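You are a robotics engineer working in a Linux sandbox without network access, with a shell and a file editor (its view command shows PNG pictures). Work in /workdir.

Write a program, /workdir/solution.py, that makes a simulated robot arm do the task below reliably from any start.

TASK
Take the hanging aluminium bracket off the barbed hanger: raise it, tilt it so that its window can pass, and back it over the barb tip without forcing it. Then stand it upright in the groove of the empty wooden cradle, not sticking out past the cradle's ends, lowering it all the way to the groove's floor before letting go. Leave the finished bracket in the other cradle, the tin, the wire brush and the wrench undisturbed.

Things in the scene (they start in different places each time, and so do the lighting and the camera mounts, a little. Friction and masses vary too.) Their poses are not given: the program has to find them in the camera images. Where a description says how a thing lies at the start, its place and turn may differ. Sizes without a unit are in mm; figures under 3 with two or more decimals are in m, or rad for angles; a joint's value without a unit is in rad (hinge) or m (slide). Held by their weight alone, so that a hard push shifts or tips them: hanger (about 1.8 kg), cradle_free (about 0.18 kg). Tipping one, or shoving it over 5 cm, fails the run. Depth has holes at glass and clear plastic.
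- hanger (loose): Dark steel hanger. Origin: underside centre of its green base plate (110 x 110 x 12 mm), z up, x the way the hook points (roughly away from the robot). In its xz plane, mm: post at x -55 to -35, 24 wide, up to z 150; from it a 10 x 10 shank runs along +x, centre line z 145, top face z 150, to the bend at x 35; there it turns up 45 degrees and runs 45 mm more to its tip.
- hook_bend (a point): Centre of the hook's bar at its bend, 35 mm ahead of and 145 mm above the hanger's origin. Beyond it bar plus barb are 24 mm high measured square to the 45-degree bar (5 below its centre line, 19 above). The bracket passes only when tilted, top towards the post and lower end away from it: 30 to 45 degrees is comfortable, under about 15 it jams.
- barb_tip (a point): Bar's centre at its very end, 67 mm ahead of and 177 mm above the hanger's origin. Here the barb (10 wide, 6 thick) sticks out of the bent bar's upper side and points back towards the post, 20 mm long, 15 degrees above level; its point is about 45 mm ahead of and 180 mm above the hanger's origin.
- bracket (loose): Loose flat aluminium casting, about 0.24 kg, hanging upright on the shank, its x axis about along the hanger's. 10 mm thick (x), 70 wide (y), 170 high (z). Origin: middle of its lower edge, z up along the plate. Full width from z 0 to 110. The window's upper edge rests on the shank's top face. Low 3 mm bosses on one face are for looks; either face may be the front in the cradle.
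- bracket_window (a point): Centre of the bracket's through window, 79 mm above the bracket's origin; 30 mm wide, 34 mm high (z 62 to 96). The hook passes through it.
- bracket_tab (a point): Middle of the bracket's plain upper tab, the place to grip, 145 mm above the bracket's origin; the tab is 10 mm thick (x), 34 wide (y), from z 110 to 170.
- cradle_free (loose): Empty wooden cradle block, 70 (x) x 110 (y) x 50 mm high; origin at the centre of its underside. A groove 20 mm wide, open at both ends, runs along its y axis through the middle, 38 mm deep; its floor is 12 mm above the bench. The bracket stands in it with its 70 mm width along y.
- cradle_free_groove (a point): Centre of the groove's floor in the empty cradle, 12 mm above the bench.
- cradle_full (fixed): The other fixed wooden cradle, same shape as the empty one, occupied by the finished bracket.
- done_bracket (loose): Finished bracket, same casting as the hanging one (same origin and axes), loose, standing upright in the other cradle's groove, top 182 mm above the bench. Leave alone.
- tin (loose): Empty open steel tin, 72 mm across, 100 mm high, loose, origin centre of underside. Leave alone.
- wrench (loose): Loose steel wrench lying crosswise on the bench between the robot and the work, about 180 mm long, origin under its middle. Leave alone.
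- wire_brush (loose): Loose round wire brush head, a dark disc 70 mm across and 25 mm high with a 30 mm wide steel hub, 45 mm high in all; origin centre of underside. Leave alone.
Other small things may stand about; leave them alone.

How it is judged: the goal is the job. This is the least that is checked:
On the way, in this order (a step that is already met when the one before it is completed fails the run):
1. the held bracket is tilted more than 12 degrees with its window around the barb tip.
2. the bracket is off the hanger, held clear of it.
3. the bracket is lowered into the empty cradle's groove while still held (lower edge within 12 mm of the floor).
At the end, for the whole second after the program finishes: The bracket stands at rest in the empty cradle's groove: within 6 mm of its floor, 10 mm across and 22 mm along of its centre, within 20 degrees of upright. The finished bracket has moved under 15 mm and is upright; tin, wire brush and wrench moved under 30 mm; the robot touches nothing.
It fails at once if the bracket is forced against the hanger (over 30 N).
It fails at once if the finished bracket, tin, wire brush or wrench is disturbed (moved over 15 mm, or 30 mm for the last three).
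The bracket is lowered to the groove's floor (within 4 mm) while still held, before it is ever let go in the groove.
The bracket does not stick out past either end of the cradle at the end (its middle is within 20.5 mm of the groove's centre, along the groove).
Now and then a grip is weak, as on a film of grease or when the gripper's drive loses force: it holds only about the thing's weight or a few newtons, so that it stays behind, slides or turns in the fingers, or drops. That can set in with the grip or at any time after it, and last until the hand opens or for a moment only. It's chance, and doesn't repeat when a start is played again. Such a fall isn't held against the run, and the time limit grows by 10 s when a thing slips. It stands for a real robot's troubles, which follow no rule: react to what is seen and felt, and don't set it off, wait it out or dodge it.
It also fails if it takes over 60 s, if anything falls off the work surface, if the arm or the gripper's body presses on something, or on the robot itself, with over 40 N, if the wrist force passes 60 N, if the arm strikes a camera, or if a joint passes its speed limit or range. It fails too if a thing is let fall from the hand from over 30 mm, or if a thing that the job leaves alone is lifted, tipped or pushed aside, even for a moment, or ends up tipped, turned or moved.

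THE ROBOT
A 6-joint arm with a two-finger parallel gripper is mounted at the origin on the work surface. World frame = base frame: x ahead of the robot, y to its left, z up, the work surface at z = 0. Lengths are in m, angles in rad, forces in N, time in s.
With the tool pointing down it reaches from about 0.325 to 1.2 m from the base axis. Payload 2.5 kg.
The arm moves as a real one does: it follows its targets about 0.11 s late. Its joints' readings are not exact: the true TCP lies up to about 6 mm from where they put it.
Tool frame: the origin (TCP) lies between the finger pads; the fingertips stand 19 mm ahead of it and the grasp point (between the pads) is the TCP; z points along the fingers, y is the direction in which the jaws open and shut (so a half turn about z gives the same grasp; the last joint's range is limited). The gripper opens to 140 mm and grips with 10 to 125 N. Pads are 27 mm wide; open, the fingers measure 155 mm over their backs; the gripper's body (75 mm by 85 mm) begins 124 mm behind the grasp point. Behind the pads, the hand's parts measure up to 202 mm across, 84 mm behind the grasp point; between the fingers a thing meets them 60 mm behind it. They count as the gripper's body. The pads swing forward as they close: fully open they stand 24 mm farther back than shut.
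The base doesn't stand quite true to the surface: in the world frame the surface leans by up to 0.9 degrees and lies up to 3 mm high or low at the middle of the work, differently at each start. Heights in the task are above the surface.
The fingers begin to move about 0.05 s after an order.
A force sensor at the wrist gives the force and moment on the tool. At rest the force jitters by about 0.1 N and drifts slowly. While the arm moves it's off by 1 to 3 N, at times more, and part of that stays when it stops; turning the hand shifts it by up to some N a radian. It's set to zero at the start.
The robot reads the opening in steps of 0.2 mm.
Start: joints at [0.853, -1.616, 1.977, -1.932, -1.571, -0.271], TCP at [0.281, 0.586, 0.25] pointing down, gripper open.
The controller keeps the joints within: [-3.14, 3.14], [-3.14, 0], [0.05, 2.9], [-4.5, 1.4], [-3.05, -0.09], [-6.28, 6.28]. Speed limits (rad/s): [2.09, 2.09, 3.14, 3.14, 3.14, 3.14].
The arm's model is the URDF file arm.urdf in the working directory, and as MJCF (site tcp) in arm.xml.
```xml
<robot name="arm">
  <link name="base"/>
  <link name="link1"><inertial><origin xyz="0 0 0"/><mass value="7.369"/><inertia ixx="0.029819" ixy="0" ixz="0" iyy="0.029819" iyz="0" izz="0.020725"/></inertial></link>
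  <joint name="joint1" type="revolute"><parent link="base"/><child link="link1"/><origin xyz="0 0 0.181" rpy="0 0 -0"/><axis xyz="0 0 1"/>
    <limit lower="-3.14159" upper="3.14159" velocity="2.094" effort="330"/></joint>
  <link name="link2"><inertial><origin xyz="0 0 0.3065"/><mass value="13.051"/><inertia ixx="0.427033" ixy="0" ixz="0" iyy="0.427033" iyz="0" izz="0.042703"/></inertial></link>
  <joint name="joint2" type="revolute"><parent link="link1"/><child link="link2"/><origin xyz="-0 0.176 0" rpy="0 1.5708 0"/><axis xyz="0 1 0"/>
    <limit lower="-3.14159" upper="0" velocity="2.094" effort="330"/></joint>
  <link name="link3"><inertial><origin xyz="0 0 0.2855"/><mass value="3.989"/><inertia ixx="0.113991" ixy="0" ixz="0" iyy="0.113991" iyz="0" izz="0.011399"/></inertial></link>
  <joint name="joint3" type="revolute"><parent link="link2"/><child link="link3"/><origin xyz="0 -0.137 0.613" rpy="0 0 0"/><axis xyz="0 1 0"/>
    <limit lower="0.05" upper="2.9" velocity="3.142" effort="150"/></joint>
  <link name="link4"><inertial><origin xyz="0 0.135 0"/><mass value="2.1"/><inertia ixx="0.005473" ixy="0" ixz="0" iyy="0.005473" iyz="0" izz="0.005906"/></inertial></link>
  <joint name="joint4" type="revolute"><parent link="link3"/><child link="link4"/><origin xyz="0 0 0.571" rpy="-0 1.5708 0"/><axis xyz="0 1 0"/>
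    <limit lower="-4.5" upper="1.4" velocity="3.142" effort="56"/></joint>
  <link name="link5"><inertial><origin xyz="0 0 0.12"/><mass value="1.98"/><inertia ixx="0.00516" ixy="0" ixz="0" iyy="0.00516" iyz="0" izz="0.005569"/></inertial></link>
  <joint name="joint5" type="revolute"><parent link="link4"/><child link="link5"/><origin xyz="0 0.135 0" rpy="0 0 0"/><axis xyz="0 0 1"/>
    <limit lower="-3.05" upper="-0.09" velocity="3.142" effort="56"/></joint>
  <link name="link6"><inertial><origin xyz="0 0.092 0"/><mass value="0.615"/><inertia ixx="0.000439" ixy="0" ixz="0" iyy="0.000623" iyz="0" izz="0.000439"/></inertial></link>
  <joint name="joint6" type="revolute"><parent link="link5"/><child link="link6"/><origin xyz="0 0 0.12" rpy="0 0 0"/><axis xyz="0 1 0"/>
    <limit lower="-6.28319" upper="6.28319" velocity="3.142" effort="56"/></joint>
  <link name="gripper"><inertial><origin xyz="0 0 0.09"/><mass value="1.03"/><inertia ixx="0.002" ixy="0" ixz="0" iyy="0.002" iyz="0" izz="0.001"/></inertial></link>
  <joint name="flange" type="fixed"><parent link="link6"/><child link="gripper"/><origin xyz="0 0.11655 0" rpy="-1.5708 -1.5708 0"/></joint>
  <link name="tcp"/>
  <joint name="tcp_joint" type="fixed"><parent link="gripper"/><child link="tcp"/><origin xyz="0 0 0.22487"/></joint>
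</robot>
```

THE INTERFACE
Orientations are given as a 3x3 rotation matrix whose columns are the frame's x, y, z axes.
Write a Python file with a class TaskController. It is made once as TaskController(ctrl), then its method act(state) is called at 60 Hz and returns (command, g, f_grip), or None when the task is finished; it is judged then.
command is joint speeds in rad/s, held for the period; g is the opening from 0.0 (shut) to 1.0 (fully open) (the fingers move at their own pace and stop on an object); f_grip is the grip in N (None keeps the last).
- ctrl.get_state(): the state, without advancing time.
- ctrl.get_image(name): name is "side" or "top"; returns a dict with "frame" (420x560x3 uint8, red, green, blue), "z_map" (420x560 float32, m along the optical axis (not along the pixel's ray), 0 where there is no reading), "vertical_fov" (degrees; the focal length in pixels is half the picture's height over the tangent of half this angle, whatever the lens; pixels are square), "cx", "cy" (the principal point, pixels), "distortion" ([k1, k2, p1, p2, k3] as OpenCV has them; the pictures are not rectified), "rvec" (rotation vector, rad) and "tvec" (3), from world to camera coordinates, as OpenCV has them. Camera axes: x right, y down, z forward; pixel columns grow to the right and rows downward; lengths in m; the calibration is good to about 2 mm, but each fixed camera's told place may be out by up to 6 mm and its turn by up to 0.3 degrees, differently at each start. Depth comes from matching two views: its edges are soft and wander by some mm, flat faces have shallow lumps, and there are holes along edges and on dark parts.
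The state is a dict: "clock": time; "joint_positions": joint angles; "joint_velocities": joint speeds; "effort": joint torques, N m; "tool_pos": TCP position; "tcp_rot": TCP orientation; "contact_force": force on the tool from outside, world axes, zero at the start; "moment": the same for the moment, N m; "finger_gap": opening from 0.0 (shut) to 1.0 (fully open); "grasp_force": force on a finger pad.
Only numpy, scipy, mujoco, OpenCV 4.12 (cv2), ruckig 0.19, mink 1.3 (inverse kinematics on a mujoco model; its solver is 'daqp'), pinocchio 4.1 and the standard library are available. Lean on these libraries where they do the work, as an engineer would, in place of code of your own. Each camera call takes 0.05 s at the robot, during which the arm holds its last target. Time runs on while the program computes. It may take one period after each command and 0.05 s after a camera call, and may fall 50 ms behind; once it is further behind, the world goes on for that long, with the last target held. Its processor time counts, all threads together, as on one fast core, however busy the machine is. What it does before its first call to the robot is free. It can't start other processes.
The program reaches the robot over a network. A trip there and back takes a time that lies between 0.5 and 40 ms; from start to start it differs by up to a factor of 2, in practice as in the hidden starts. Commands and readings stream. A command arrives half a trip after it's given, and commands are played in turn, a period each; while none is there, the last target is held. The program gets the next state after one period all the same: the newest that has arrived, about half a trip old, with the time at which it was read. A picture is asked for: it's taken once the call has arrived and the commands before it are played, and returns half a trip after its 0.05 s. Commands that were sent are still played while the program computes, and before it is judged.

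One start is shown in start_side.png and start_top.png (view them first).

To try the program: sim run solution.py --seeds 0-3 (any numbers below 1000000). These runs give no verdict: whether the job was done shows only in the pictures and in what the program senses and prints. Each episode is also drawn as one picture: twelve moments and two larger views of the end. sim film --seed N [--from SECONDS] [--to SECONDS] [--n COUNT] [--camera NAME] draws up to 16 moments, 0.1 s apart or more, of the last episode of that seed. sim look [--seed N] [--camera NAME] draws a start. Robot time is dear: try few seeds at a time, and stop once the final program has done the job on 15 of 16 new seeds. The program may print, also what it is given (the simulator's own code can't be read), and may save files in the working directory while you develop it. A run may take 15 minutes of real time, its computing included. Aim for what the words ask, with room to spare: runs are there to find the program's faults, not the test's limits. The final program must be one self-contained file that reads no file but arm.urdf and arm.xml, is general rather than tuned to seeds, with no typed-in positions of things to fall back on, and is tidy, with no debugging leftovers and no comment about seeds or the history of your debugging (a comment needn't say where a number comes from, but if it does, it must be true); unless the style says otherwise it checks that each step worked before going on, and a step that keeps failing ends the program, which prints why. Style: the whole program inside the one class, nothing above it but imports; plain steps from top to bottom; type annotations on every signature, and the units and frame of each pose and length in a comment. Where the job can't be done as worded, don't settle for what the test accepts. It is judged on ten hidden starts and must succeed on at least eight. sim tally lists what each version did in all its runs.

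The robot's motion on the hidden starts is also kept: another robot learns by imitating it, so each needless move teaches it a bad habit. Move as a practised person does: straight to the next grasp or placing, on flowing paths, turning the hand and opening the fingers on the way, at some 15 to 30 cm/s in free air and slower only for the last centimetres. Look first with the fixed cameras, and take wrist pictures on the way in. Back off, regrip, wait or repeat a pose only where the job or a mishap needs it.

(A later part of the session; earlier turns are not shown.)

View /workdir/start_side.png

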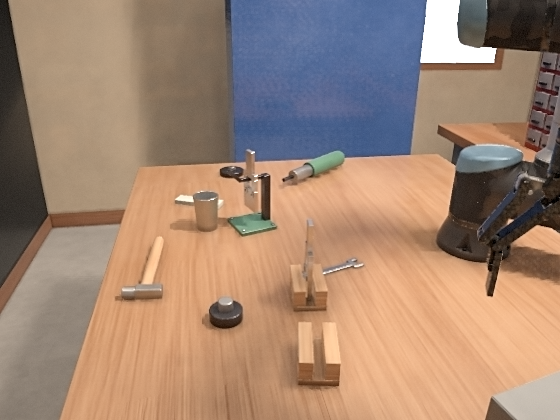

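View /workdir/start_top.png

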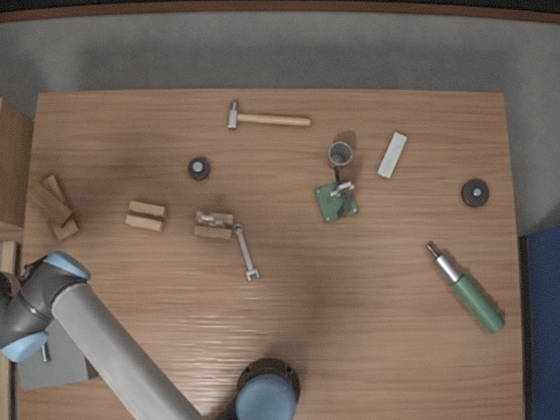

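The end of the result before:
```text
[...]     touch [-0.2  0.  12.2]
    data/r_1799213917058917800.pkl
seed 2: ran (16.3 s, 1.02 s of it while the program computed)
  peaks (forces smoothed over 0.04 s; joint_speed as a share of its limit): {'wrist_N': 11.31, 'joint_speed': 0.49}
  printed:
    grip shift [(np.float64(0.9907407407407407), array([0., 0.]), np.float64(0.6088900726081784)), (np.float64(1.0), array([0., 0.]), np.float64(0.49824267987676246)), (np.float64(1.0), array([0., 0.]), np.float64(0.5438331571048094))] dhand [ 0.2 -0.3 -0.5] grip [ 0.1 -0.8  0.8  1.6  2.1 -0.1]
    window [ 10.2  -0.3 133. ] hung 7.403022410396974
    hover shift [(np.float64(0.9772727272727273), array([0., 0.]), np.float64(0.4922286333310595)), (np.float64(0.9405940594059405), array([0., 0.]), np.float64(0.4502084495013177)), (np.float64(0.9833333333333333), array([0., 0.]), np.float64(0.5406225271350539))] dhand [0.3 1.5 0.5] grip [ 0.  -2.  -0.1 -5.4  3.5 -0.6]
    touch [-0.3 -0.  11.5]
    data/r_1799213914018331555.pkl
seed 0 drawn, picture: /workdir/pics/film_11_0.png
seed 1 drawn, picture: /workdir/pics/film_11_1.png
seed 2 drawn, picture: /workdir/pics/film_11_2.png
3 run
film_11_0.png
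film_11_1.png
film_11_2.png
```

```bash
cd /workdir; cat > v4.py <<'E'
import sys,pickle,cv2,numpy as np,m1
np.set_printoptions(precision=2,suppress=True,linewidth=220)
t=m1.TaskController(None);rows=[]
for f in sys.argv[1:]:
    log,pics=pickle.load(open(f,'rb'));row=[]
    for tag,v,top,st,b,inf in pics:
        t.state=st;t.belief=b;t.held=tag!='pre';th=['bracket','fingers']
        at=np.vstack([t.pixels(v,t.visible(v,th,x)[1]) for x in th]);m=(at.min(0)+at.max(0))/2-[0,10];k=4.5
        M=np.array([[k,0,240-k*m[0]],[0,k,300-k*m[1]]]);I=cv2.warpAffine(v.colour[...,::-1].astype(np.uint8),M,(480,600),flags=cv2.INTER_CUBIC)
        for p in at: cv2.circle(I,tuple(np.int32((M@[*p,1])*16)),16,(0,0,255),-1,cv2.LINE_AA,4)
        row.append(I)
    rows.append(np.hstack(row))
cv2.imwrite('a.png',np.vstack(rows))
log,pics=pickle.load(open(sys.argv[1],'rb'))
for i,(tag,s,q,g) in enumerate(log):
    if i%8==0 or (tag=='hold' and i%2==0): print(tag,'%.2f'%s['clock'],s['tool_pos']*1e3,(t.fk(q)[:3,3]-s['tool_pos'])*1e3,s['contact_force'],s['moment'],'%.1f %.1f'%(s['finger_gap']*140,s['grasp_force']))
E
python v4.py data/r_1799213916487509931.pkl data/r_1799213917058917800.pkl data/r_1799213914018331555.pkl
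```

View /workdir/a.png

View /workdir/pics/film_11_0.png

```text
reach 0.00 [280.86 586.2  250.21] [ 0.   -0.   -0.01] [0. 0. 0.] [-0. -0.  0.] 140.0 0.0
reach 1.26 [280.93 585.99 250.27] [ 0.38 -1.79  0.53] [ 0.02  0.17 -0.35] [0.03 0.01 0.01] 121.8 0.0
reach 1.39 [281.6  582.81 251.13] [ 1.93 -8.41  2.51] [-0.35  1.48 -1.02] [ 0.13  0.02 -0.  ] 88.5 0.0
reach 1.52 [284.17 571.52 254.34] [  3.91 -17.18   4.86] [-0.77  1.45 -0.13] [ 0.14  0.03 -0.01] 55.2 0.0
reach 1.66 [289.07 550.15 260.18] [  5.85 -26.04   6.7 ] [-0.13  1.26  0.06] [ 0.16  0.02 -0.01] 44.0 0.0
reach 1.79 [296.29 518.92 268.08] [  7.08 -32.1    7.19] [-1.14  1.12 -0.76] [ 0.06  0.02 -0.  ] 44.0 0.0
reach 1.93 [304.78 481.84 276.38] [  7.26 -33.34   6.33] [ 0.98  0.61 -0.09] [ 0.01  0.   -0.01] 44.0 0.0
reach 2.06 [313.5  443.55 283.7 ] [  7.27 -33.56   5.35] [-0.07  0.2   0.08] [-0.01  0.01 -0.  ] 44.0 0.0
reach 2.19 [322.24 405.02 289.89] [  7.29 -33.68   4.45] [-0.77  0.23 -0.16] [-0.01  0.01 -0.01] 44.0 0.0
reach 2.33 [331.   366.35 295.06] [  7.31 -33.78   3.63] [-0.05  1.07  0.41] [-0.02  0.01  0.01] 44.0 0.0
reach 2.46 [339.81 327.57 299.31] [  7.31 -33.86   2.85] [-0.41  0.32 -0.53] [-0.02  0.    0.  ] 44.0 0.0
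reach 2.59 [348.6  288.71 302.63] [  7.33 -33.91   2.21] [-1.1  -0.01 -0.02] [-0.02  0.01 -0.  ] 44.0 0.0
reach 2.73 [357.42 249.81 305.21] [  7.34 -33.97   1.63] [ 0.44  0.79 -1.3 ] [-0.03  0.01  0.02] 44.0 0.0
reach 2.86 [366.25 210.88 307.11] [  7.35 -34.02   1.13] [-0.26 -0.24  0.23] [-0.    0.02 -0.01] 44.0 0.0
reach 2.99 [375.08 171.92 308.44] [  7.36 -34.06   0.71] [-0.38 -1.1   0.12] [-0.02  0.01  0.01] 44.0 0.0
reach 3.12 [383.92 132.95 309.28] [  7.36 -34.1    0.4 ] [-0.16  0.22 -0.47] [-0.03  0.01  0.02] 44.0 0.0
reach 3.26 [392.76  93.97 309.74] [  7.36 -34.13   0.18] [0.49 0.46 0.12] [-0.    0.01 -0.  ] 44.0 0.0
reach 3.39 [401.6   55.   309.98] [  7.37 -34.17   0.02] [-1.08 -0.24  0.27] [-0.03  0.02  0.  ] 44.0 0.0
reach 3.52 [410.42  16.04 310.03] [  7.27 -33.7   -0.57] [ 0.49  0.2  -0.76] [-0.02  0.   -0.02] 44.0 0.0
reach 3.66 [419.06 -22.06 309.16] [  6.78 -31.52  -2.43] [-0.77 -0.54 -0.51] [-0.06  0.01 -0.  ] 44.0 0.0
reach 3.79 [427.07 -57.61 306.23] [  6.28 -29.05  -3.9 ] [-0.15 -0.8   0.28] [-0.07  0.01 -0.  ] 44.0 0.0
reach 3.92 [434.45 -90.39 301.67] [  5.82 -26.74  -5.02] [-0.69  0.25 -0.36] [-0.06 -0.   -0.  ] 44.0 0.0
reach 4.06 [ 441.24 -120.56  295.82] [  5.34 -24.41  -6.18] [-0.   -0.35  1.08] [-0.05 -0.    0.  ] 44.0 0.0
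reach 4.19 [ 447.45 -148.04  288.6 ] [  4.77 -21.78  -7.76] [ 0.44 -0.99  0.3 ] [-0.05 -0.01 -0.01] 44.0 0.0
reach 4.33 [ 452.96 -172.39  279.38] [  3.83 -17.55 -10.83] [-0.84 -0.2   0.4 ] [-0.08  0.01 -0.01] 44.0 0.0
reach 4.46 [ 457.15 -190.85  266.19] [  1.38  -6.79 -15.26] [ 0.78 -0.74  0.13] [-0.2  -0.04  0.  ] 44.0 0.0
reach 4.59 [ 458.45 -197.19  248.77] [  0.09  -0.49 -13.95] [ 0.18 -0.41 -0.78] [-0.09  0.   -0.  ] 44.0 0.0
reach 4.72 [ 458.5  -197.65  233.19] [  0.     0.06 -11.38] [-0.15  0.07 -0.34] [-0.03  0.02  0.01] 44.0 0.0
reach 4.86 [ 458.51 -197.58  220.52] [-0.06  0.13 -9.51] [ 0.02 -0.44 -0.48] [-0.02  0.03 -0.01] 44.0 0.0
reach 4.99 [ 458.43 -197.38  209.94] [-0.02  0.07 -6.73] [ 0.37 -0.02 -0.2 ] [-0.02  0.01  0.01] 44.0 0.0
reach 5.12 [ 458.31 -197.21  203.05] [ 0.08 -0.05 -2.02] [-0.9  -0.05 -0.88] [-0.04  0.02 -0.01] 44.0 0.0
reach 5.26 [ 458.33 -197.2   201.12] [ 0.07 -0.06 -0.09] [-0.3  -0.19  0.12] [-0.02  0.02 -0.01] 44.0 0.0
grip 5.44 [ 458.39 -197.26  201.03] [ 0. -0.  0.] [-0.44  0.05  0.25] [-0.03  0.02 -0.01] 44.0 0.0
grip 5.58 [ 458.4  -197.26  201.04] [-0.   -0.   -0.01] [-0.22  0.03 -0.09] [-0.02  0.03 -0.01] 17.5 0.0
grip 5.71 [ 458.48 -197.33  201.17] [-0.09  0.07 -0.14] [-0.19  0.07  1.46] [ 0.03 -0.01 -0.  ] 8.4 59.1
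grip 5.84 [ 458.48 -197.33  201.17] [-0.09  0.07 -0.14] [-0.06  0.04  1.44] [ 0.03 -0.03 -0.01] 8.4 59.1
grip 5.97 [ 458.48 -197.33  201.17] [-0.09  0.07 -0.14] [-0.22  0.17  1.44] [ 0.04 -0.01  0.01] 8.4 59.1
grip 6.11 [ 458.49 -197.33  201.18] [-0.1   0.07 -0.15] [-0.19  0.07  1.51] [ 0.03 -0.02  0.01] 8.4 59.1
unhook 6.42 [ 458.49 -197.33  201.16] [-0.09  0.06 -0.07] [-0.09  0.22  1.29] [ 0.05 -0.04 -0.01] 8.4 59.1
unhook 6.55 [ 458.33 -197.24  201.35] [ 0.27 -0.21  2.72] [-0.54 -0.08 -3.39] [ 0.01  0.03 -0.01] 8.4 58.6
unhook 6.68 [ 458.47 -197.32  204.77] [ 1.07 -0.79  5.05] [ 0.4   0.24 -2.98] [0.01 0.02 0.  ] 8.4 58.6
unhook 6.82 [ 459.89 -198.28  209.79] [ 1.59 -0.78  1.85] [ 0.3  -0.29 -2.67] [-0.02 -0.   -0.01] 8.4 58.6
unhook 6.95 [ 461.67 -199.1   211.41] [ 1.44 -0.62  0.73] [-0.39 -0.06 -2.39] [ 0.01  0.17 -0.  ] 8.4 58.6
unhook 7.08 [ 463.2  -199.69  211.91] [ 1.36 -0.58  0.55] [-0.05  0.21 -2.68] [0.1  0.36 0.02] 8.4 58.6
unhook 7.22 [ 464.61 -200.2   212.19] [ 1.19 -0.51  0.47] [-0.32  0.58 -2.97] [0.19 0.54 0.  ] 8.4 58.6
unhook 7.35 [ 465.8  -200.62  212.38] [ 0.85 -0.38  0.43] [ 0.26  0.04 -2.42] [0.25 0.73 0.01] 8.4 58.6
unhook 7.48 [ 466.51 -200.86  212.51] [ 0.02 -0.08  0.4 ] [ 0.08  0.35 -2.91] [0.35 0.91 0.01] 8.4 58.6
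unhook 7.62 [ 466.19 -200.71  212.57] [-0.83  0.25  0.39] [-0.09  0.19 -3.13] [0.43 1.16 0.01] 8.4 58.6
unhook 7.75 [ 464.99 -200.21  212.59] [-1.05  0.32  0.41] [-0.48  0.23 -2.76] [0.52 1.38 0.  ] 8.4 58.6
unhook 7.88 [ 463.65 -199.66  212.62] [-0.67  0.16  0.45] [-0.22  0.37 -2.39] [0.59 1.58 0.01] 8.4 58.6
unhook 8.02 [ 462.86 -199.33  212.71] [ 0.29 -0.24  1.12] [-0.38 -0.11 -3.04] [0.67 1.77 0.01] 8.4 58.6
unhook 8.15 [ 463.17 -199.44  213.66] [ 1.2  -0.64  2.45] [-0.79 -0.12 -3.24] [0.75 1.94 0.  ] 8.4 58.6
unhook 8.28 [ 464.48 -199.98  216.03] [ 2.33 -1.12  4.  ] [-0.36  0.38 -3.51] [0.81 2.11 0.01] 8.4 58.6
unhook 8.42 [ 467.13 -201.04  219.95] [ 3.78 -1.76  4.89] [-0.93  0.28 -3.23] [0.85 2.2  0.04] 8.4 58.6
unhook 8.55 [ 471.27 -202.88  224.91] [ 4.12 -1.76  4.51] [-0.18  0.09 -3.17] [0.82 2.11 0.02] 8.4 58.6
unhook 8.68 [ 475.78 -204.72  229.58] [ 4.2  -1.81  4.66] [-0.19 -0.17 -3.51] [0.82 2.12 0.01] 8.4 58.6
unhook 8.82 [ 480.51 -206.65  234.53] [ 4.98 -2.16  5.6 ] [-0.46  0.51 -3.74] [0.84 2.17 0.02] 8.4 58.6
unhook 8.95 [ 486.2  -209.    240.61] [ 5.98 -2.57  6.68] [-1.39 -0.5  -3.48] [0.84 2.18 0.03] 8.4 58.6
unhook 9.08 [ 492.59 -211.69  247.52] [ 3.58 -1.53  4.03] [-0.43 -0.48 -2.25] [0.77 2.03 0.01] 8.4 58.6
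carry 9.22 [ 495.87 -213.04  251.04] [ 0.62 -0.34  0.92] [-0.   -0.42 -2.69] [0.77 2.03 0.02] 8.4 58.6
carry 9.35 [ 496.38 -213.29  251.63] [ 1.04 -1.3   2.82] [-0.04  0.31 -3.41] [0.85 2.17 0.03] 8.4 58.6
carry 9.48 [ 497.55 -214.82  254.77] [ 3.29 -3.91  8.87] [-0.86  0.58 -4.07] [0.91 2.25 0.05] 8.4 58.6
carry 9.62 [ 501.3  -219.34  264.87] [ 5.92 -5.91 15.78] [ 0.3   0.54 -3.81] [0.81 2.12 0.02] 8.4 58.6
carry 9.75 [ 508.11 -226.08  282.87] [ 8.08 -6.07 20.86] [-1.01 -0.37 -3.75] [0.63 1.81 0.  ] 8.4 58.6
carry 9.88 [ 517.41 -232.89  306.35] [ 9.08 -4.47 21.52] [-1.1  -0.45 -2.93] [0.41 1.34 0.01] 8.4 58.7
carry 10.02 [ 528.05 -237.9   330.62] [10.75 -2.83 20.97] [-0.97  1.04 -3.81] [ 0.27  0.92 -0.  ] 8.4 58.7
carry 10.15 [ 541.09 -241.04  354.21] [16.16 -1.06 17.51] [-0.72  1.07 -3.04] [0.08 0.57 0.  ] 8.4 58.7
carry 10.28 [ 561.48 -241.14  372.28] [21.44 11.    4.77] [-0.19 -2.67 -0.98] [-0.39  0.08 -0.02] 8.4 58.7
carry 10.42 [ 585.39 -226.36  376.53] [16.59 22.86  0.86] [ 0.66 -0.89 -2.02] [-0.27 -0.18 -0.  ] 8.4 58.7
carry 10.55 [ 603.99 -199.8   377.03] [14.04 25.62  0.58] [ 0.49 -0.45 -2.1 ] [-0.08 -0.07  0.01] 8.4 58.6
carry 10.68 [ 619.88 -170.31  377.3 ] [12.93 26.72  0.48] [ 0.53 -0.46 -1.18] [-0.04 -0.05 -0.01] 8.4 58.6
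carry 10.82 [ 634.57 -139.6   377.52] [12.29 27.58  0.41] [-0.97 -1.63 -2.81] [-0.05 -0.01  0.01] 8.4 58.6
carry 10.95 [ 648.57 -107.93  377.67] [11.86 28.36  0.38] [ 0.61 -0.9  -2.94] [-0.02 -0.01  0.01] 8.4 58.6
carry 11.08 [662.11 -75.37 377.79] [11.51 29.22  0.37] [-0.62 -0.93 -3.86] [-0.06  0.01 -0.01] 8.4 58.6
carry 11.22 [674.78 -43.37 376.39] [  5.89  16.72 -14.81] [-1.09  2.78 -1.77] [ 0.35 -0.12  0.01] 8.4 58.7
carry 11.35 [680.56 -27.95 356.11] [  0.15   1.99 -29.17] [-0.85  1.09 -1.05] [ 0.24 -0.07  0.01] 8.4 58.7
carry 11.48 [680.7  -25.94 322.6 ] [ -0.08   0.19 -27.97] [-0.89  0.11 -4.08] [-0.02  0.04 -0.01] 8.4 58.7
carry 11.62 [680.56 -25.69 290.49] [ -0.03   0.06 -26.11] [-1.32 -0.66 -2.74] [-0.04  0.02 -0.  ] 8.4 58.7
carry 11.75 [680.38 -25.58 260.72] [  0.04  -0.   -21.76] [-0.58 -1.05 -3.08] [-0.03  0.03 -0.01] 8.4 58.7
carry 11.88 [680.06 -25.47 236.66] [  0.28  -0.1  -13.03] [-1.07 -0.85 -4.23] [-0.04  0.04  0.  ] 8.4 58.7
carry 12.02 [679.9  -25.45 222.76] [ 0.41 -0.12 -4.16] [-0.99 -0.67 -4.35] [-0.04  0.04  0.01] 8.4 58.7
carry 12.15 [679.93 -25.46 218.31] [ 0.38 -0.11 -0.09] [-0.44 -0.04 -3.2 ] [-0.04  0.01  0.01] 8.4 58.7
carry 12.28 [680.07 -25.49 217.91] [ 0.24 -0.07  0.3 ] [-0.88  0.12 -2.85] [-0.02  0.05  0.01] 8.4 58.7
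lower 12.52 [680.11 -25.5  217.89] [ 0.09 -0.04 -0.83] [-0.84  0.27 -2.73] [-0.03  0.04  0.  ] 8.4 58.7
lower 12.65 [680.05 -25.51 216.1 ] [-0.23  0.04 -3.83] [-0.65  0.16 -2.18] [-0.03  0.01 -0.  ] 8.4 58.7
lower 12.78 [679.63 -25.4  211.33] [-0.05  0.01 -4.38] [-1.02  0.29 -2.53] [-0.02  0.04 -0.  ] 8.4 58.7
lower 12.92 [679.39 -25.31 206.01] [ 0.16 -0.03 -4.39] [-0.96 -0.37 -2.92] [-0.01  0.05  0.01] 8.4 58.7
lower 13.05 [679.35 -25.26 200.68] [ 0.19 -0.03 -4.39] [-0.64 -0.2  -2.6 ] [-0.01  0.04  0.  ] 8.4 58.7
lower 13.18 [679.35 -25.22 195.34] [ 0.19 -0.03 -4.39] [-0.91  0.24 -2.46] [-0.02  0.05 -0.  ] 8.4 58.7
lower 13.32 [679.34 -25.18 190.02] [ 0.19 -0.03 -4.23] [-0.91 -0.31 -2.6 ] [-0.01  0.05 -0.  ] 8.4 58.7
lower 13.45 [679.31 -25.13 184.94] [ 0.21 -0.04 -3.7 ] [-1.17  0.59 -2.24] [-0.02  0.06  0.  ] 8.4 58.7
lower 13.58 [679.3  -25.09 180.49] [ 0.21 -0.04 -3.15] [-0.69 -0.15 -2.79] [-0.02  0.03 -0.01] 8.4 58.7
lower 13.72 [679.29 -25.06 176.65] [ 0.21 -0.04 -2.67] [-0.89  0.23 -3.04] [-0.02  0.03  0.  ] 8.4 58.7
lower 13.85 [679.29 -25.02 173.34] [ 0.21 -0.06 -2.25] [-1.08  0.15 -2.42] [-0.01  0.05  0.  ] 8.4 58.7
lower 13.98 [679.28 -25.01 170.51] [ 0.22 -0.05 -1.9 ] [-1.24  0.15 -2.14] [-0.    0.07 -0.01] 8.4 58.7
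lower 14.12 [679.27 -24.99 168.07] [ 0.22 -0.05 -1.6 ] [-0.78 -0.04 -2.55] [-0.01  0.04 -0.  ] 8.4 58.7
lower 14.25 [679.27 -24.97 165.96] [ 0.22 -0.05 -1.43] [-0.83  0.04 -2.64] [0.   0.04 0.01] 8.4 58.7
lower 14.38 [679.28 -24.95 164.03] [ 0.21 -0.06 -1.36] [-0.81 -0.35 -2.71] [-0.02  0.04 -0.01] 8.4 58.7
lower 14.52 [679.27 -24.93 162.19] [ 0.21 -0.06 -1.28] [-0.86  0.11 -2.52] [-0.01  0.05  0.  ] 8.4 58.7
hold 14.65 [679.27 -24.92 160.43] [ 0.21 -0.06 -1.01] [-2.75 -0.33 10.26] [-0.03  0.48  0.02] 8.4 60.6
hold 14.68 [679.56 -24.99 160.36] [-0.08  0.01 -0.94] [-2.3   1.55  9.03] [0.56 0.75 0.01] 8.4 59.9
hold 14.72 [679.79 -25.01 160.33] [-0.31  0.03 -0.91] [-3.13  1.54 11.34] [0.69 1.13 0.02] 8.4 60.0
hold 14.75 [679.92 -25.01 160.34] [-0.44  0.04 -0.91] [-4.09  2.08 13.2 ] [0.93 1.5  0.  ] 8.4 60.1
hold 14.78 [679.98 -25.03 160.33] [-0.5   0.05 -0.9 ] [-3.94  1.8  13.08] [0.79 1.48 0.  ] 8.4 60.1
hold 14.82 [680.   -25.03 160.33] [-0.52  0.05 -0.9 ] [-4.15  1.96 13.14] [ 0.87  1.58 -0.  ] 8.4 60.0
hold 14.85 [680.01 -25.03 160.33] [-0.53  0.05 -0.9 ] [-4.18  1.85 13.19] [0.88 1.61 0.01] 8.4 60.0
hold 14.88 [680.02 -25.03 160.34] [-0.54  0.05 -0.91] [-4.25  1.93 13.03] [0.88 1.61 0.01] 8.4 60.0
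hold 14.92 [680.02 -25.03 160.34] [-0.54  0.05 -0.91] [-4.11  1.88 13.03] [0.86 1.62 0.02] 8.4 60.0
hold 14.95 [680.02 -25.02 160.34] [-0.54  0.04 -0.91] [-4.2   1.95 12.92] [0.86 1.6  0.  ] 8.4 60.0
hold 14.98 [680.02 -25.03 160.34] [-0.54  0.05 -0.92] [-4.23  2.   12.99] [ 0.87  1.6  -0.  ] 8.4 60.0
hold 15.02 [680.02 -25.02 160.34] [-0.54  0.04 -0.91] [-4.3   1.93 13.01] [ 0.87  1.6  -0.  ] 8.4 60.0
open 15.05 [680.02 -25.02 160.34] [-0.54  0.04 -0.91] [-4.11  1.91 13.07] [ 0.87  1.61 -0.01] 8.4 60.0
open 15.23 [679.56 -24.99 159.63] [-0.08  0.01 -0.21] [-0.66 -0.16 -0.17] [-0.01  0.06  0.01] 26.7 0.0
open 15.37 [679.48 -24.98 159.44] [-0.    0.   -0.02] [-0.78 -0.02 -0.05] [-0.02  0.02  0.01] 40.0 0.0
open 15.50 [679.48 -24.98 159.44] [-0.    0.   -0.01] [-0.65 -0.23 -0.03] [-0.02  0.02  0.  ] 40.0 0.0
open 15.63 [679.48 -24.98 159.44] [-0.   -0.    0.04] [-0.66 -0.09 -0.01] [-0.03  0.04  0.01] 40.0 0.0
open 15.77 [679.4  -24.95 159.76] [ 0.09 -0.06  3.22] [-0.68 -0.13 -0.39] [-0.03  0.04  0.01] 40.0 0.0
open 15.90 [679.26 -24.99 164.65] [ 0.25 -0.13 11.66] [-0.59  0.17 -1.34] [-0.01  0.05  0.02] 40.0 0.0
open 16.03 [679.28 -25.11 179.28] [ 0.28 -0.22 20.12] [-0.14 -0.14 -0.89] [-0.02  0.03 -0.  ] 40.0 0.0
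open 16.17 [679.56 -25.35 202.5 ] [ 0.04 -0.17 19.79] [-0.91 -0.39  0.  ] [-0.01  0.05 -0.  ] 40.0 0.0
open 16.30 [679.87 -25.6  223.95] [-0.25 -0.03 11.36] [-0.61 -0.75  0.49] [-0.03  0.03  0.01] 40.0 0.0
open 16.43 [679.91 -25.7  235.68] [-0.28  0.04  2.92] [-1.19 -0.73  0.8 ] [-0.02  0.02  0.  ] 40.0 0.0
```

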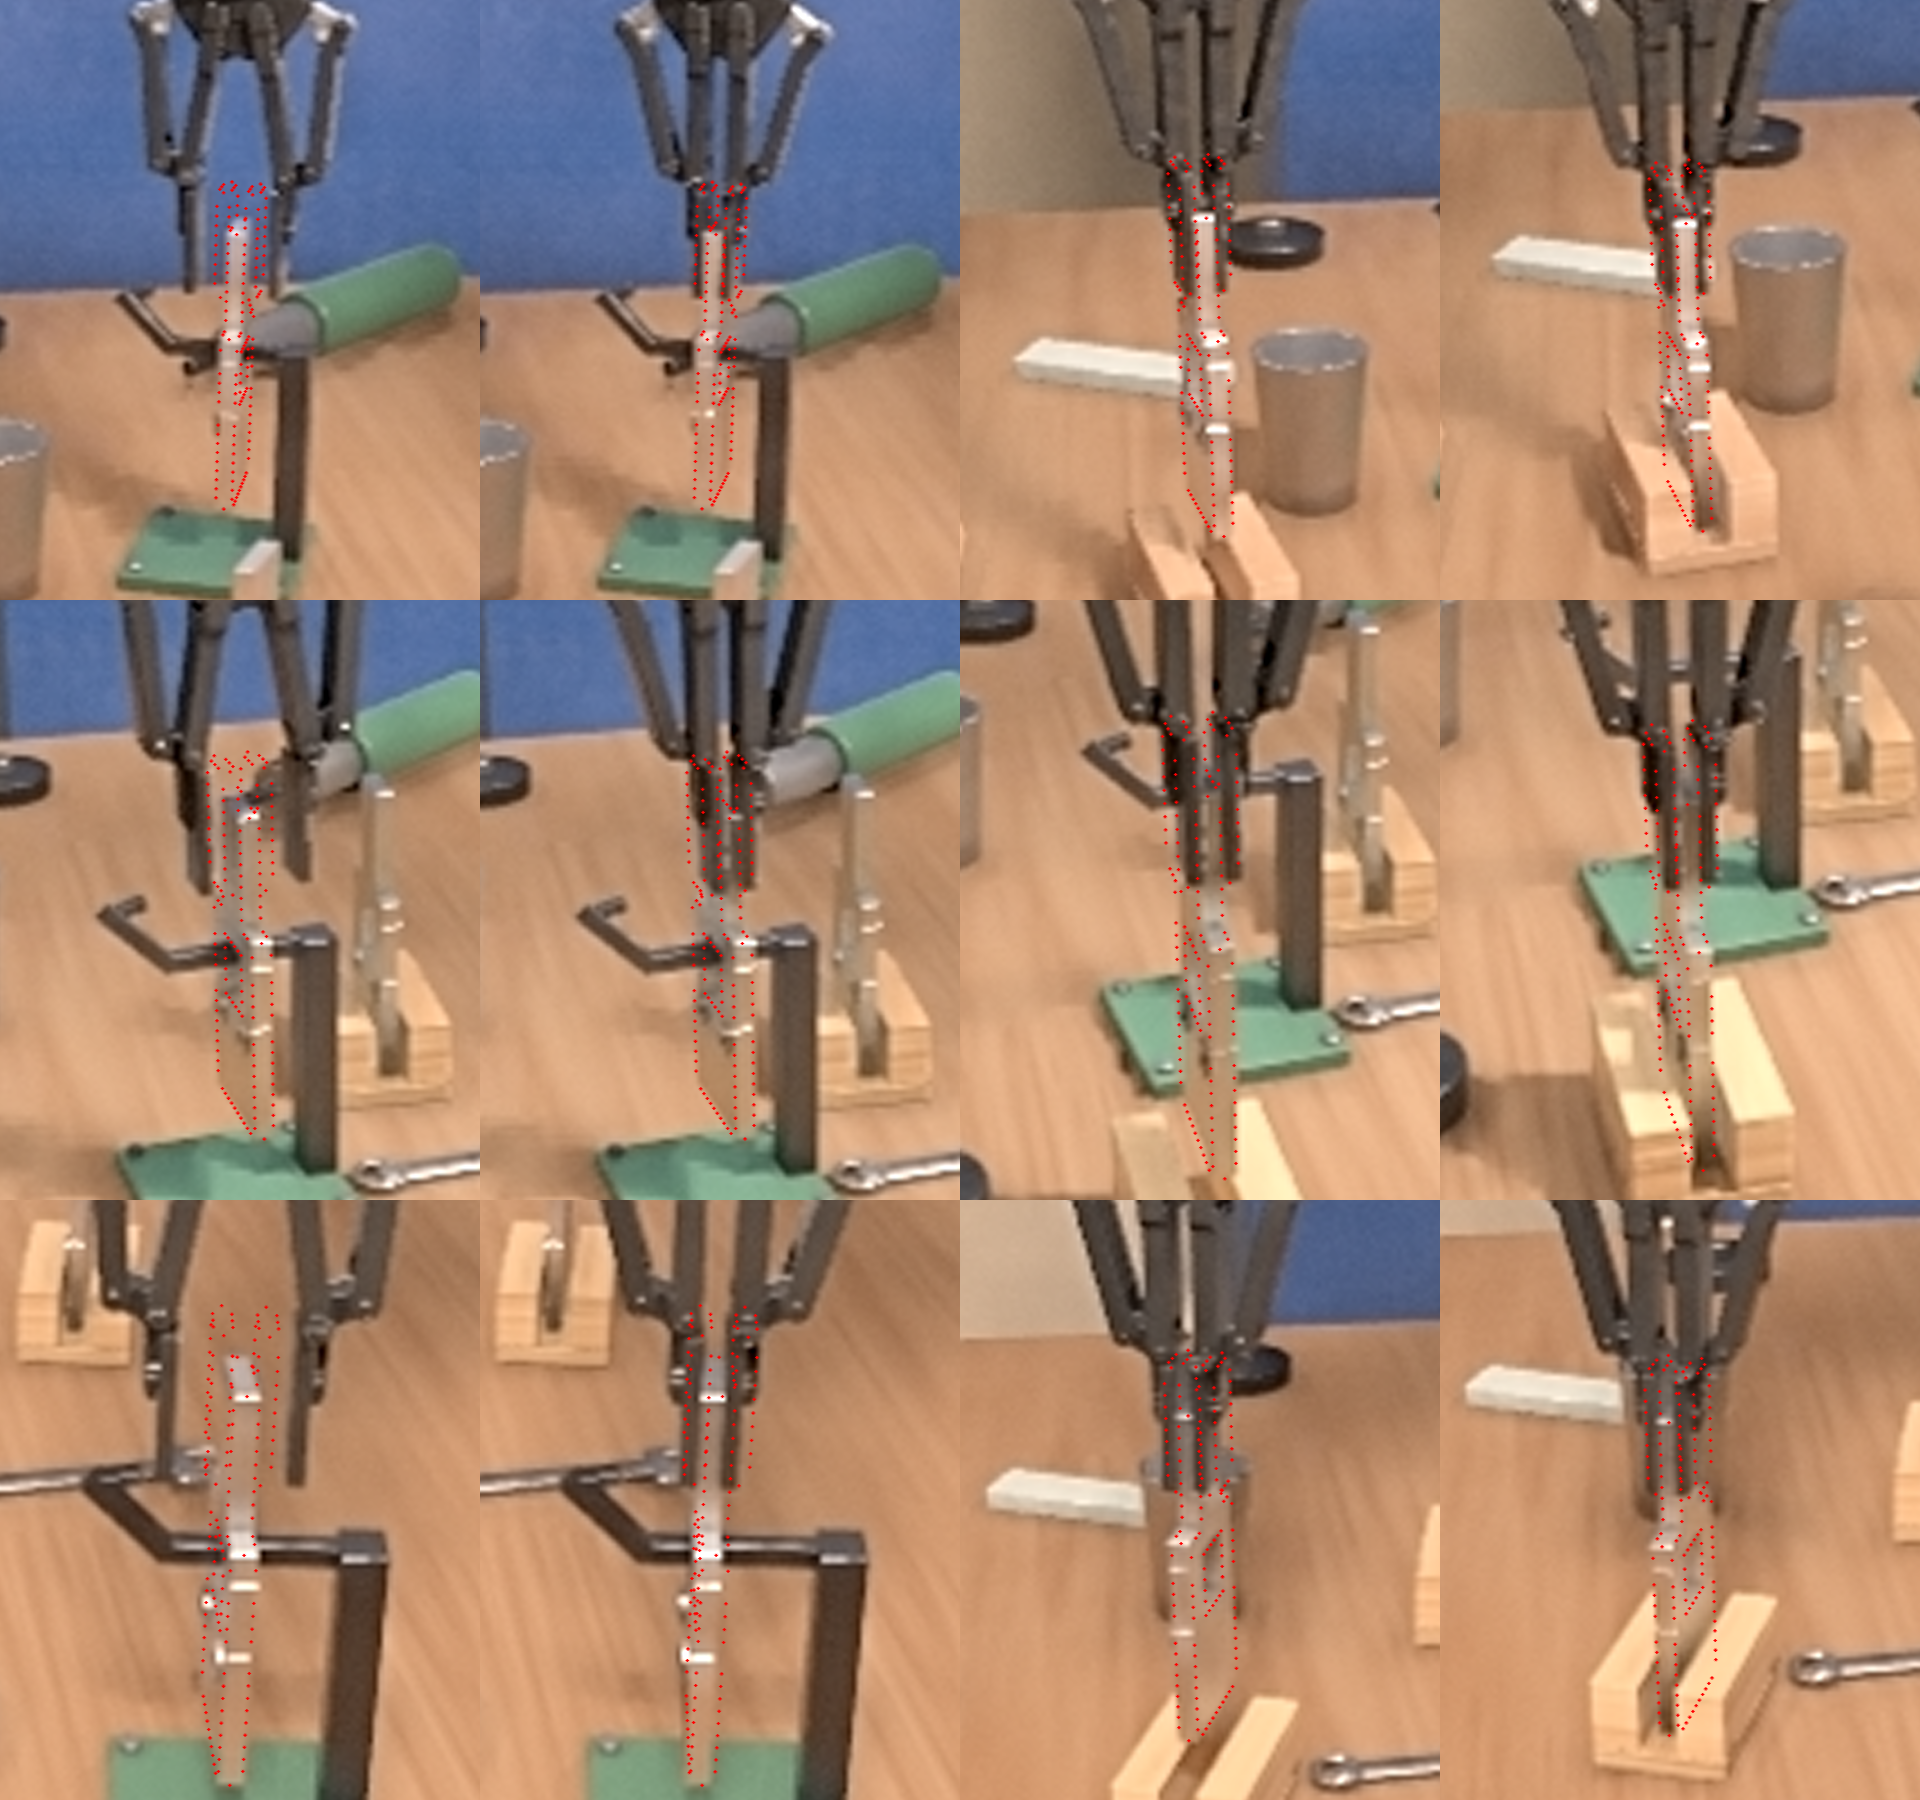

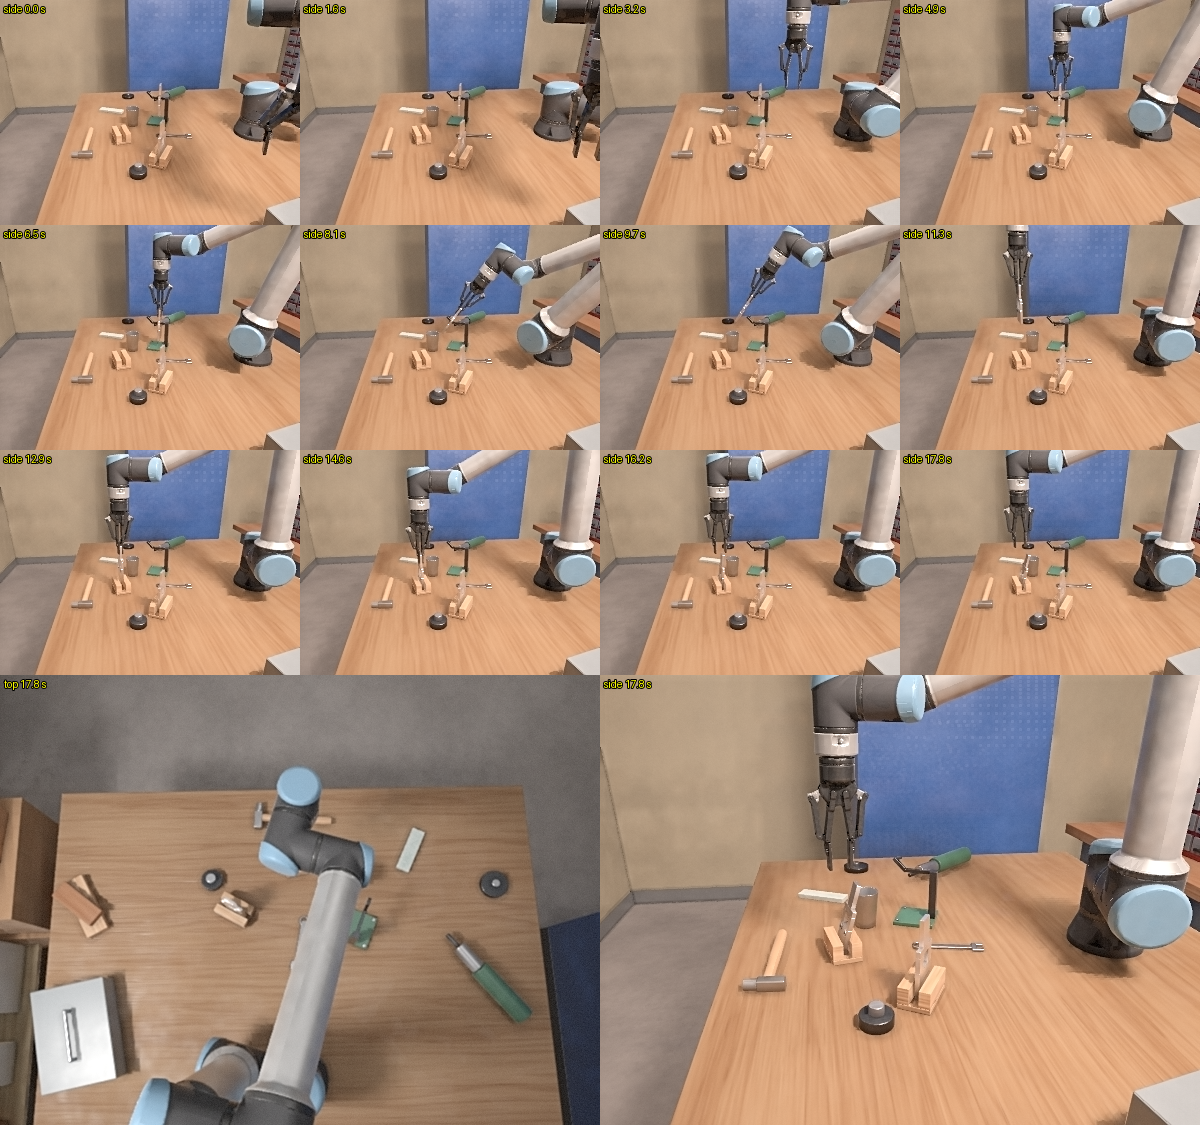

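```bash
cd /workdir; sim film --seed 0 --from 14.9 --to 16.4 --n 12 --camera side; python - <<'E'
import pickle,cv2,numpy as np
np.set_printoptions(precision=2,suppress=True,linewidth=220)
log,pics=pickle.load(open('data/r_1799213916487509931.pkl','rb'))
for tag,s,q,g in log:
    if 14.5<s['clock']<14.7 or 15.03<s['clock']<15.3 or 5.55<s['clock']<5.72: print(tag,'%.2f'%s['clock'],s['tool_pos']*1e3,s['contact_force'],'%.1f %.1f'%(s['finger_gap']*140,s['grasp_force']))
cv2.imwrite('b.png',np.hstack([cv2.imread(f'pics/film_11_{i}.png')[675:,600:] for i in (1,2)]))
E
```

View /workdir/b.png

```text
picture: /workdir/pics/part_0_0.png
grip 5.56 [ 458.4  -197.26  201.04] [-0.21 -0.02  0.1 ] 21.7 0.0
grip 5.58 [ 458.4  -197.26  201.04] [-0.22  0.03 -0.09] 17.5 0.0
grip 5.59 [ 458.39 -197.26  201.03] [-3.55  1.47 -0.09] 13.3 0.4
grip 5.61 [ 458.38 -197.25  201.03] [-4.62  5.32  5.6 ] 9.5 15.8
grip 5.62 [ 458.41 -197.29  201.1 ] [-1.15 -1.36  2.06] 8.4 59.1
grip 5.64 [ 458.49 -197.37  201.21] [0.29 0.47 0.08] 8.4 59.0
grip 5.66 [ 458.48 -197.34  201.17] [-0.05  0.37  1.2 ] 8.4 59.1
grip 5.67 [ 458.48 -197.33  201.17] [-0.03  0.14  1.62] 8.4 59.1
grip 5.69 [ 458.48 -197.33  201.16] [-0.28  0.04  1.45] 8.4 59.1
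grip 5.71 [ 458.48 -197.33  201.17] [-0.19  0.07  1.46] 8.4 59.1
lower 14.52 [679.27 -24.93 162.19] [-0.86  0.11 -2.52] 8.4 58.7
lower 14.53 [679.27 -24.93 161.96] [-0.7   0.01 -2.45] 8.4 58.7
lower 14.55 [679.27 -24.93 161.74] [-0.94 -0.09 -2.78] 8.4 58.7
lower 14.57 [679.28 -24.93 161.52] [-0.94 -0.3  -2.59] 8.4 58.7
lower 14.58 [679.27 -24.92 161.29] [-0.74  0.03 -3.11] 8.4 58.7
lower 14.60 [679.27 -24.92 161.08] [-0.84  0.06 -2.78] 8.4 58.7
lower 14.62 [679.27 -24.92 160.86] [-0.86 -0.23 -2.79] 8.4 58.7
lower 14.63 [679.27 -24.92 160.65] [-0.85 -0.32 -3.01] 8.4 58.7
hold 14.65 [679.27 -24.92 160.43] [-2.75 -0.33 10.26] 8.4 60.6
hold 14.67 [679.41 -24.97 160.39] [-1.24  0.41  4.84] 8.4 59.4
hold 14.68 [679.56 -24.99 160.36] [-2.3   1.55  9.03] 8.4 59.9
hold 15.03 [680.02 -25.02 160.34] [-4.11  1.88 13.  ] 8.4 60.0
open 15.05 [680.02 -25.02 160.34] [-4.11  1.91 13.07] 8.4 60.0
open 15.12 [680.01 -25.02 160.33] [-4.14  1.91 12.9 ] 8.4 60.0
open 15.13 [680.02 -25.02 160.34] [-4.12  1.98 13.02] 8.4 60.0
open 15.15 [680.02 -25.03 160.33] [-4.34  1.95 12.92] 8.4 60.0
open 15.17 [679.96 -25.02 160.27] [-1.43  0.89 -0.27] 10.7 0.0
open 15.18 [679.81 -25.01 160.04] [-0.82  0.15 -0.37] 14.3 0.0
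open 15.20 [679.69 -25.   159.86] [-0.92 -0.12 -0.13] 18.3 0.0
open 15.22 [679.62 -24.98 159.73] [-0.76 -0.06 -0.23] 22.5 0.0
open 15.23 [679.56 -24.99 159.63] [-0.66 -0.16 -0.17] 26.7 0.0
open 15.25 [679.53 -24.98 159.57] [-0.73  0.07  0.07] 30.7 0.0
open 15.27 [679.51 -24.97 159.52] [-0.73 -0.1   0.03] 34.9 0.0
open 15.28 [679.5  -24.98 159.5 ] [-0.66 -0.    0.07] 38.3 0.0
```

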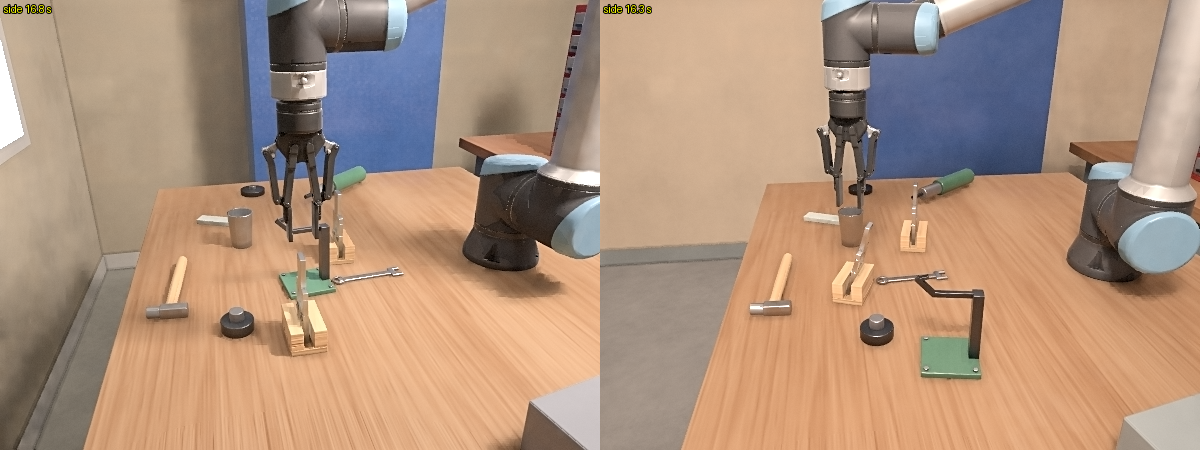

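```bash
cd /workdir; cat > v5.py <<'E'
import sys,pickle,cv2,numpy as np,m1,glob
np.set_printoptions(precision=0,suppress=True,linewidth=220)
t=m1.TaskController(None);t.dbg={}
def score(v,th):
    local,p,tan=t.visible(v,th,'bracket');at=t.pixels(v,p);al=t.pixels(v,p+.003*tan)-at;L=np.linalg.norm(al,axis=1);n=al[:,::-1]*[1,-1]/L[:,None]
    f=lambda a:cv2.remap(v.colour,np.float32(a[None]),None,cv2.INTER_LINEAR)[0]
    s=np.linalg.norm(f(at+.7*n)-f(at-.7*n),axis=1);s=s/(s+20)
    h=abs(tan[:,2])<.5
    return (s*L).sum()/L.sum(),(s*L)[h].sum()/L[h].sum()
for f in sorted(glob.glob('data/r_*')):
    log,pics=pickle.load(open(f,'rb'))
    for i in (1,2):
        tag,v,top,st,b,inf=pics[i];t.state=st;t.held=True;b=pics[i+1][4];r=[]
        for s in np.arange(-12,31,2):
            t.belief=b.copy();t.belief[t.slot['grip']][2]-=s/1e3;r.append(score(v,['bracket','fingers','hanger','cradle']))
        print(tag);print(np.array(r).T*100)
    Q=np.array([q for _,_,q,_ in log])[:200,0];M=np.array([s['joint_positions'] for _,s,_,_ in log])[:200,0]
    best=[]
    for d in range(0,8):
        for a in np.arange(.1,1,.02):
            y=Q[0];Y=[]
            for k in range(200): y+=a*(Q[max(k-d,0)]-y);Y.append(y)
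            best.append((np.abs(Y-M)[20:].mean(),d,a))
    print(min(best))
E
python v5.py
```

```text
grip
[[64. 64. 65. 64. 64. 64. 66. 65. 62. 63. 62. 60. 61. 61. 61. 61. 61. 60. 59. 59. 58. 57.]
 [56. 58. 61. 58. 63. 68. 73. 69. 64. 58. 55. 55. 56. 55. 56. 54. 53. 51. 48. 46. 45. 45.]]
hover
[[54. 54. 55. 57. 57. 57. 58. 57. 55. 53. 50. 49. 48. 48. 48. 46. 44. 47. 46. 45. 46. 42.]
 [26. 27. 30. 40. 48. 52. 60. 59. 47. 41. 36. 36. 35. 36. 38. 33. 29. 42. 42. 41. 41. 20.]]
(np.float64(0.0002783469799760278), 5, np.float64(0.3400000000000001))
grip
[[53. 53. 54. 52. 52. 54. 53. 52. 52. 50. 49. 48. 49. 48. 47. 46. 44. 43. 42. 41. 40. 39.]
 [43. 41. 41. 41. 47. 50. 56. 54. 52. 38. 35. 33. 38. 39. 37. 36. 35. 33. 34. 34. 32. 33.]]
hover
[[61. 63. 65. 65. 65. 67. 65. 66. 65. 62. 63. 62. 61. 61. 59. 57. 58. 56. 54. 57. 55. 54.]
 [44. 45. 49. 53. 51. 59. 57. 62. 55. 43. 45. 46. 44. 43. 45. 42. 43. 41. 41. 49. 49. 49.]]
(np.float64(0.0005259816357574166), 5, np.float64(0.3400000000000001))
grip
[[51. 52. 53. 53. 55. 57. 56. 55. 52. 52. 49. 49. 49. 47. 48. 49. 47. 48. 48. 45. 44. 44.]
 [30. 28. 28. 38. 50. 58. 59. 58. 48. 44. 38. 37. 39. 37. 39. 42. 43. 43. 40. 35. 31. 30.]]
hover
[[52. 53. 55. 55. 56. 57. 57. 55. 53. 53. 51. 52. 53. 52. 52. 52. 49. 50. 50. 48. 49. 49.]
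 [36. 38. 45. 46. 52. 57. 54. 51. 42. 38. 37. 39. 40. 43. 41. 37. 36. 38. 39. 40. 39. 40.]]
(np.float64(0.00040838744284153863), 5, np.float64(0.3400000000000001))
```

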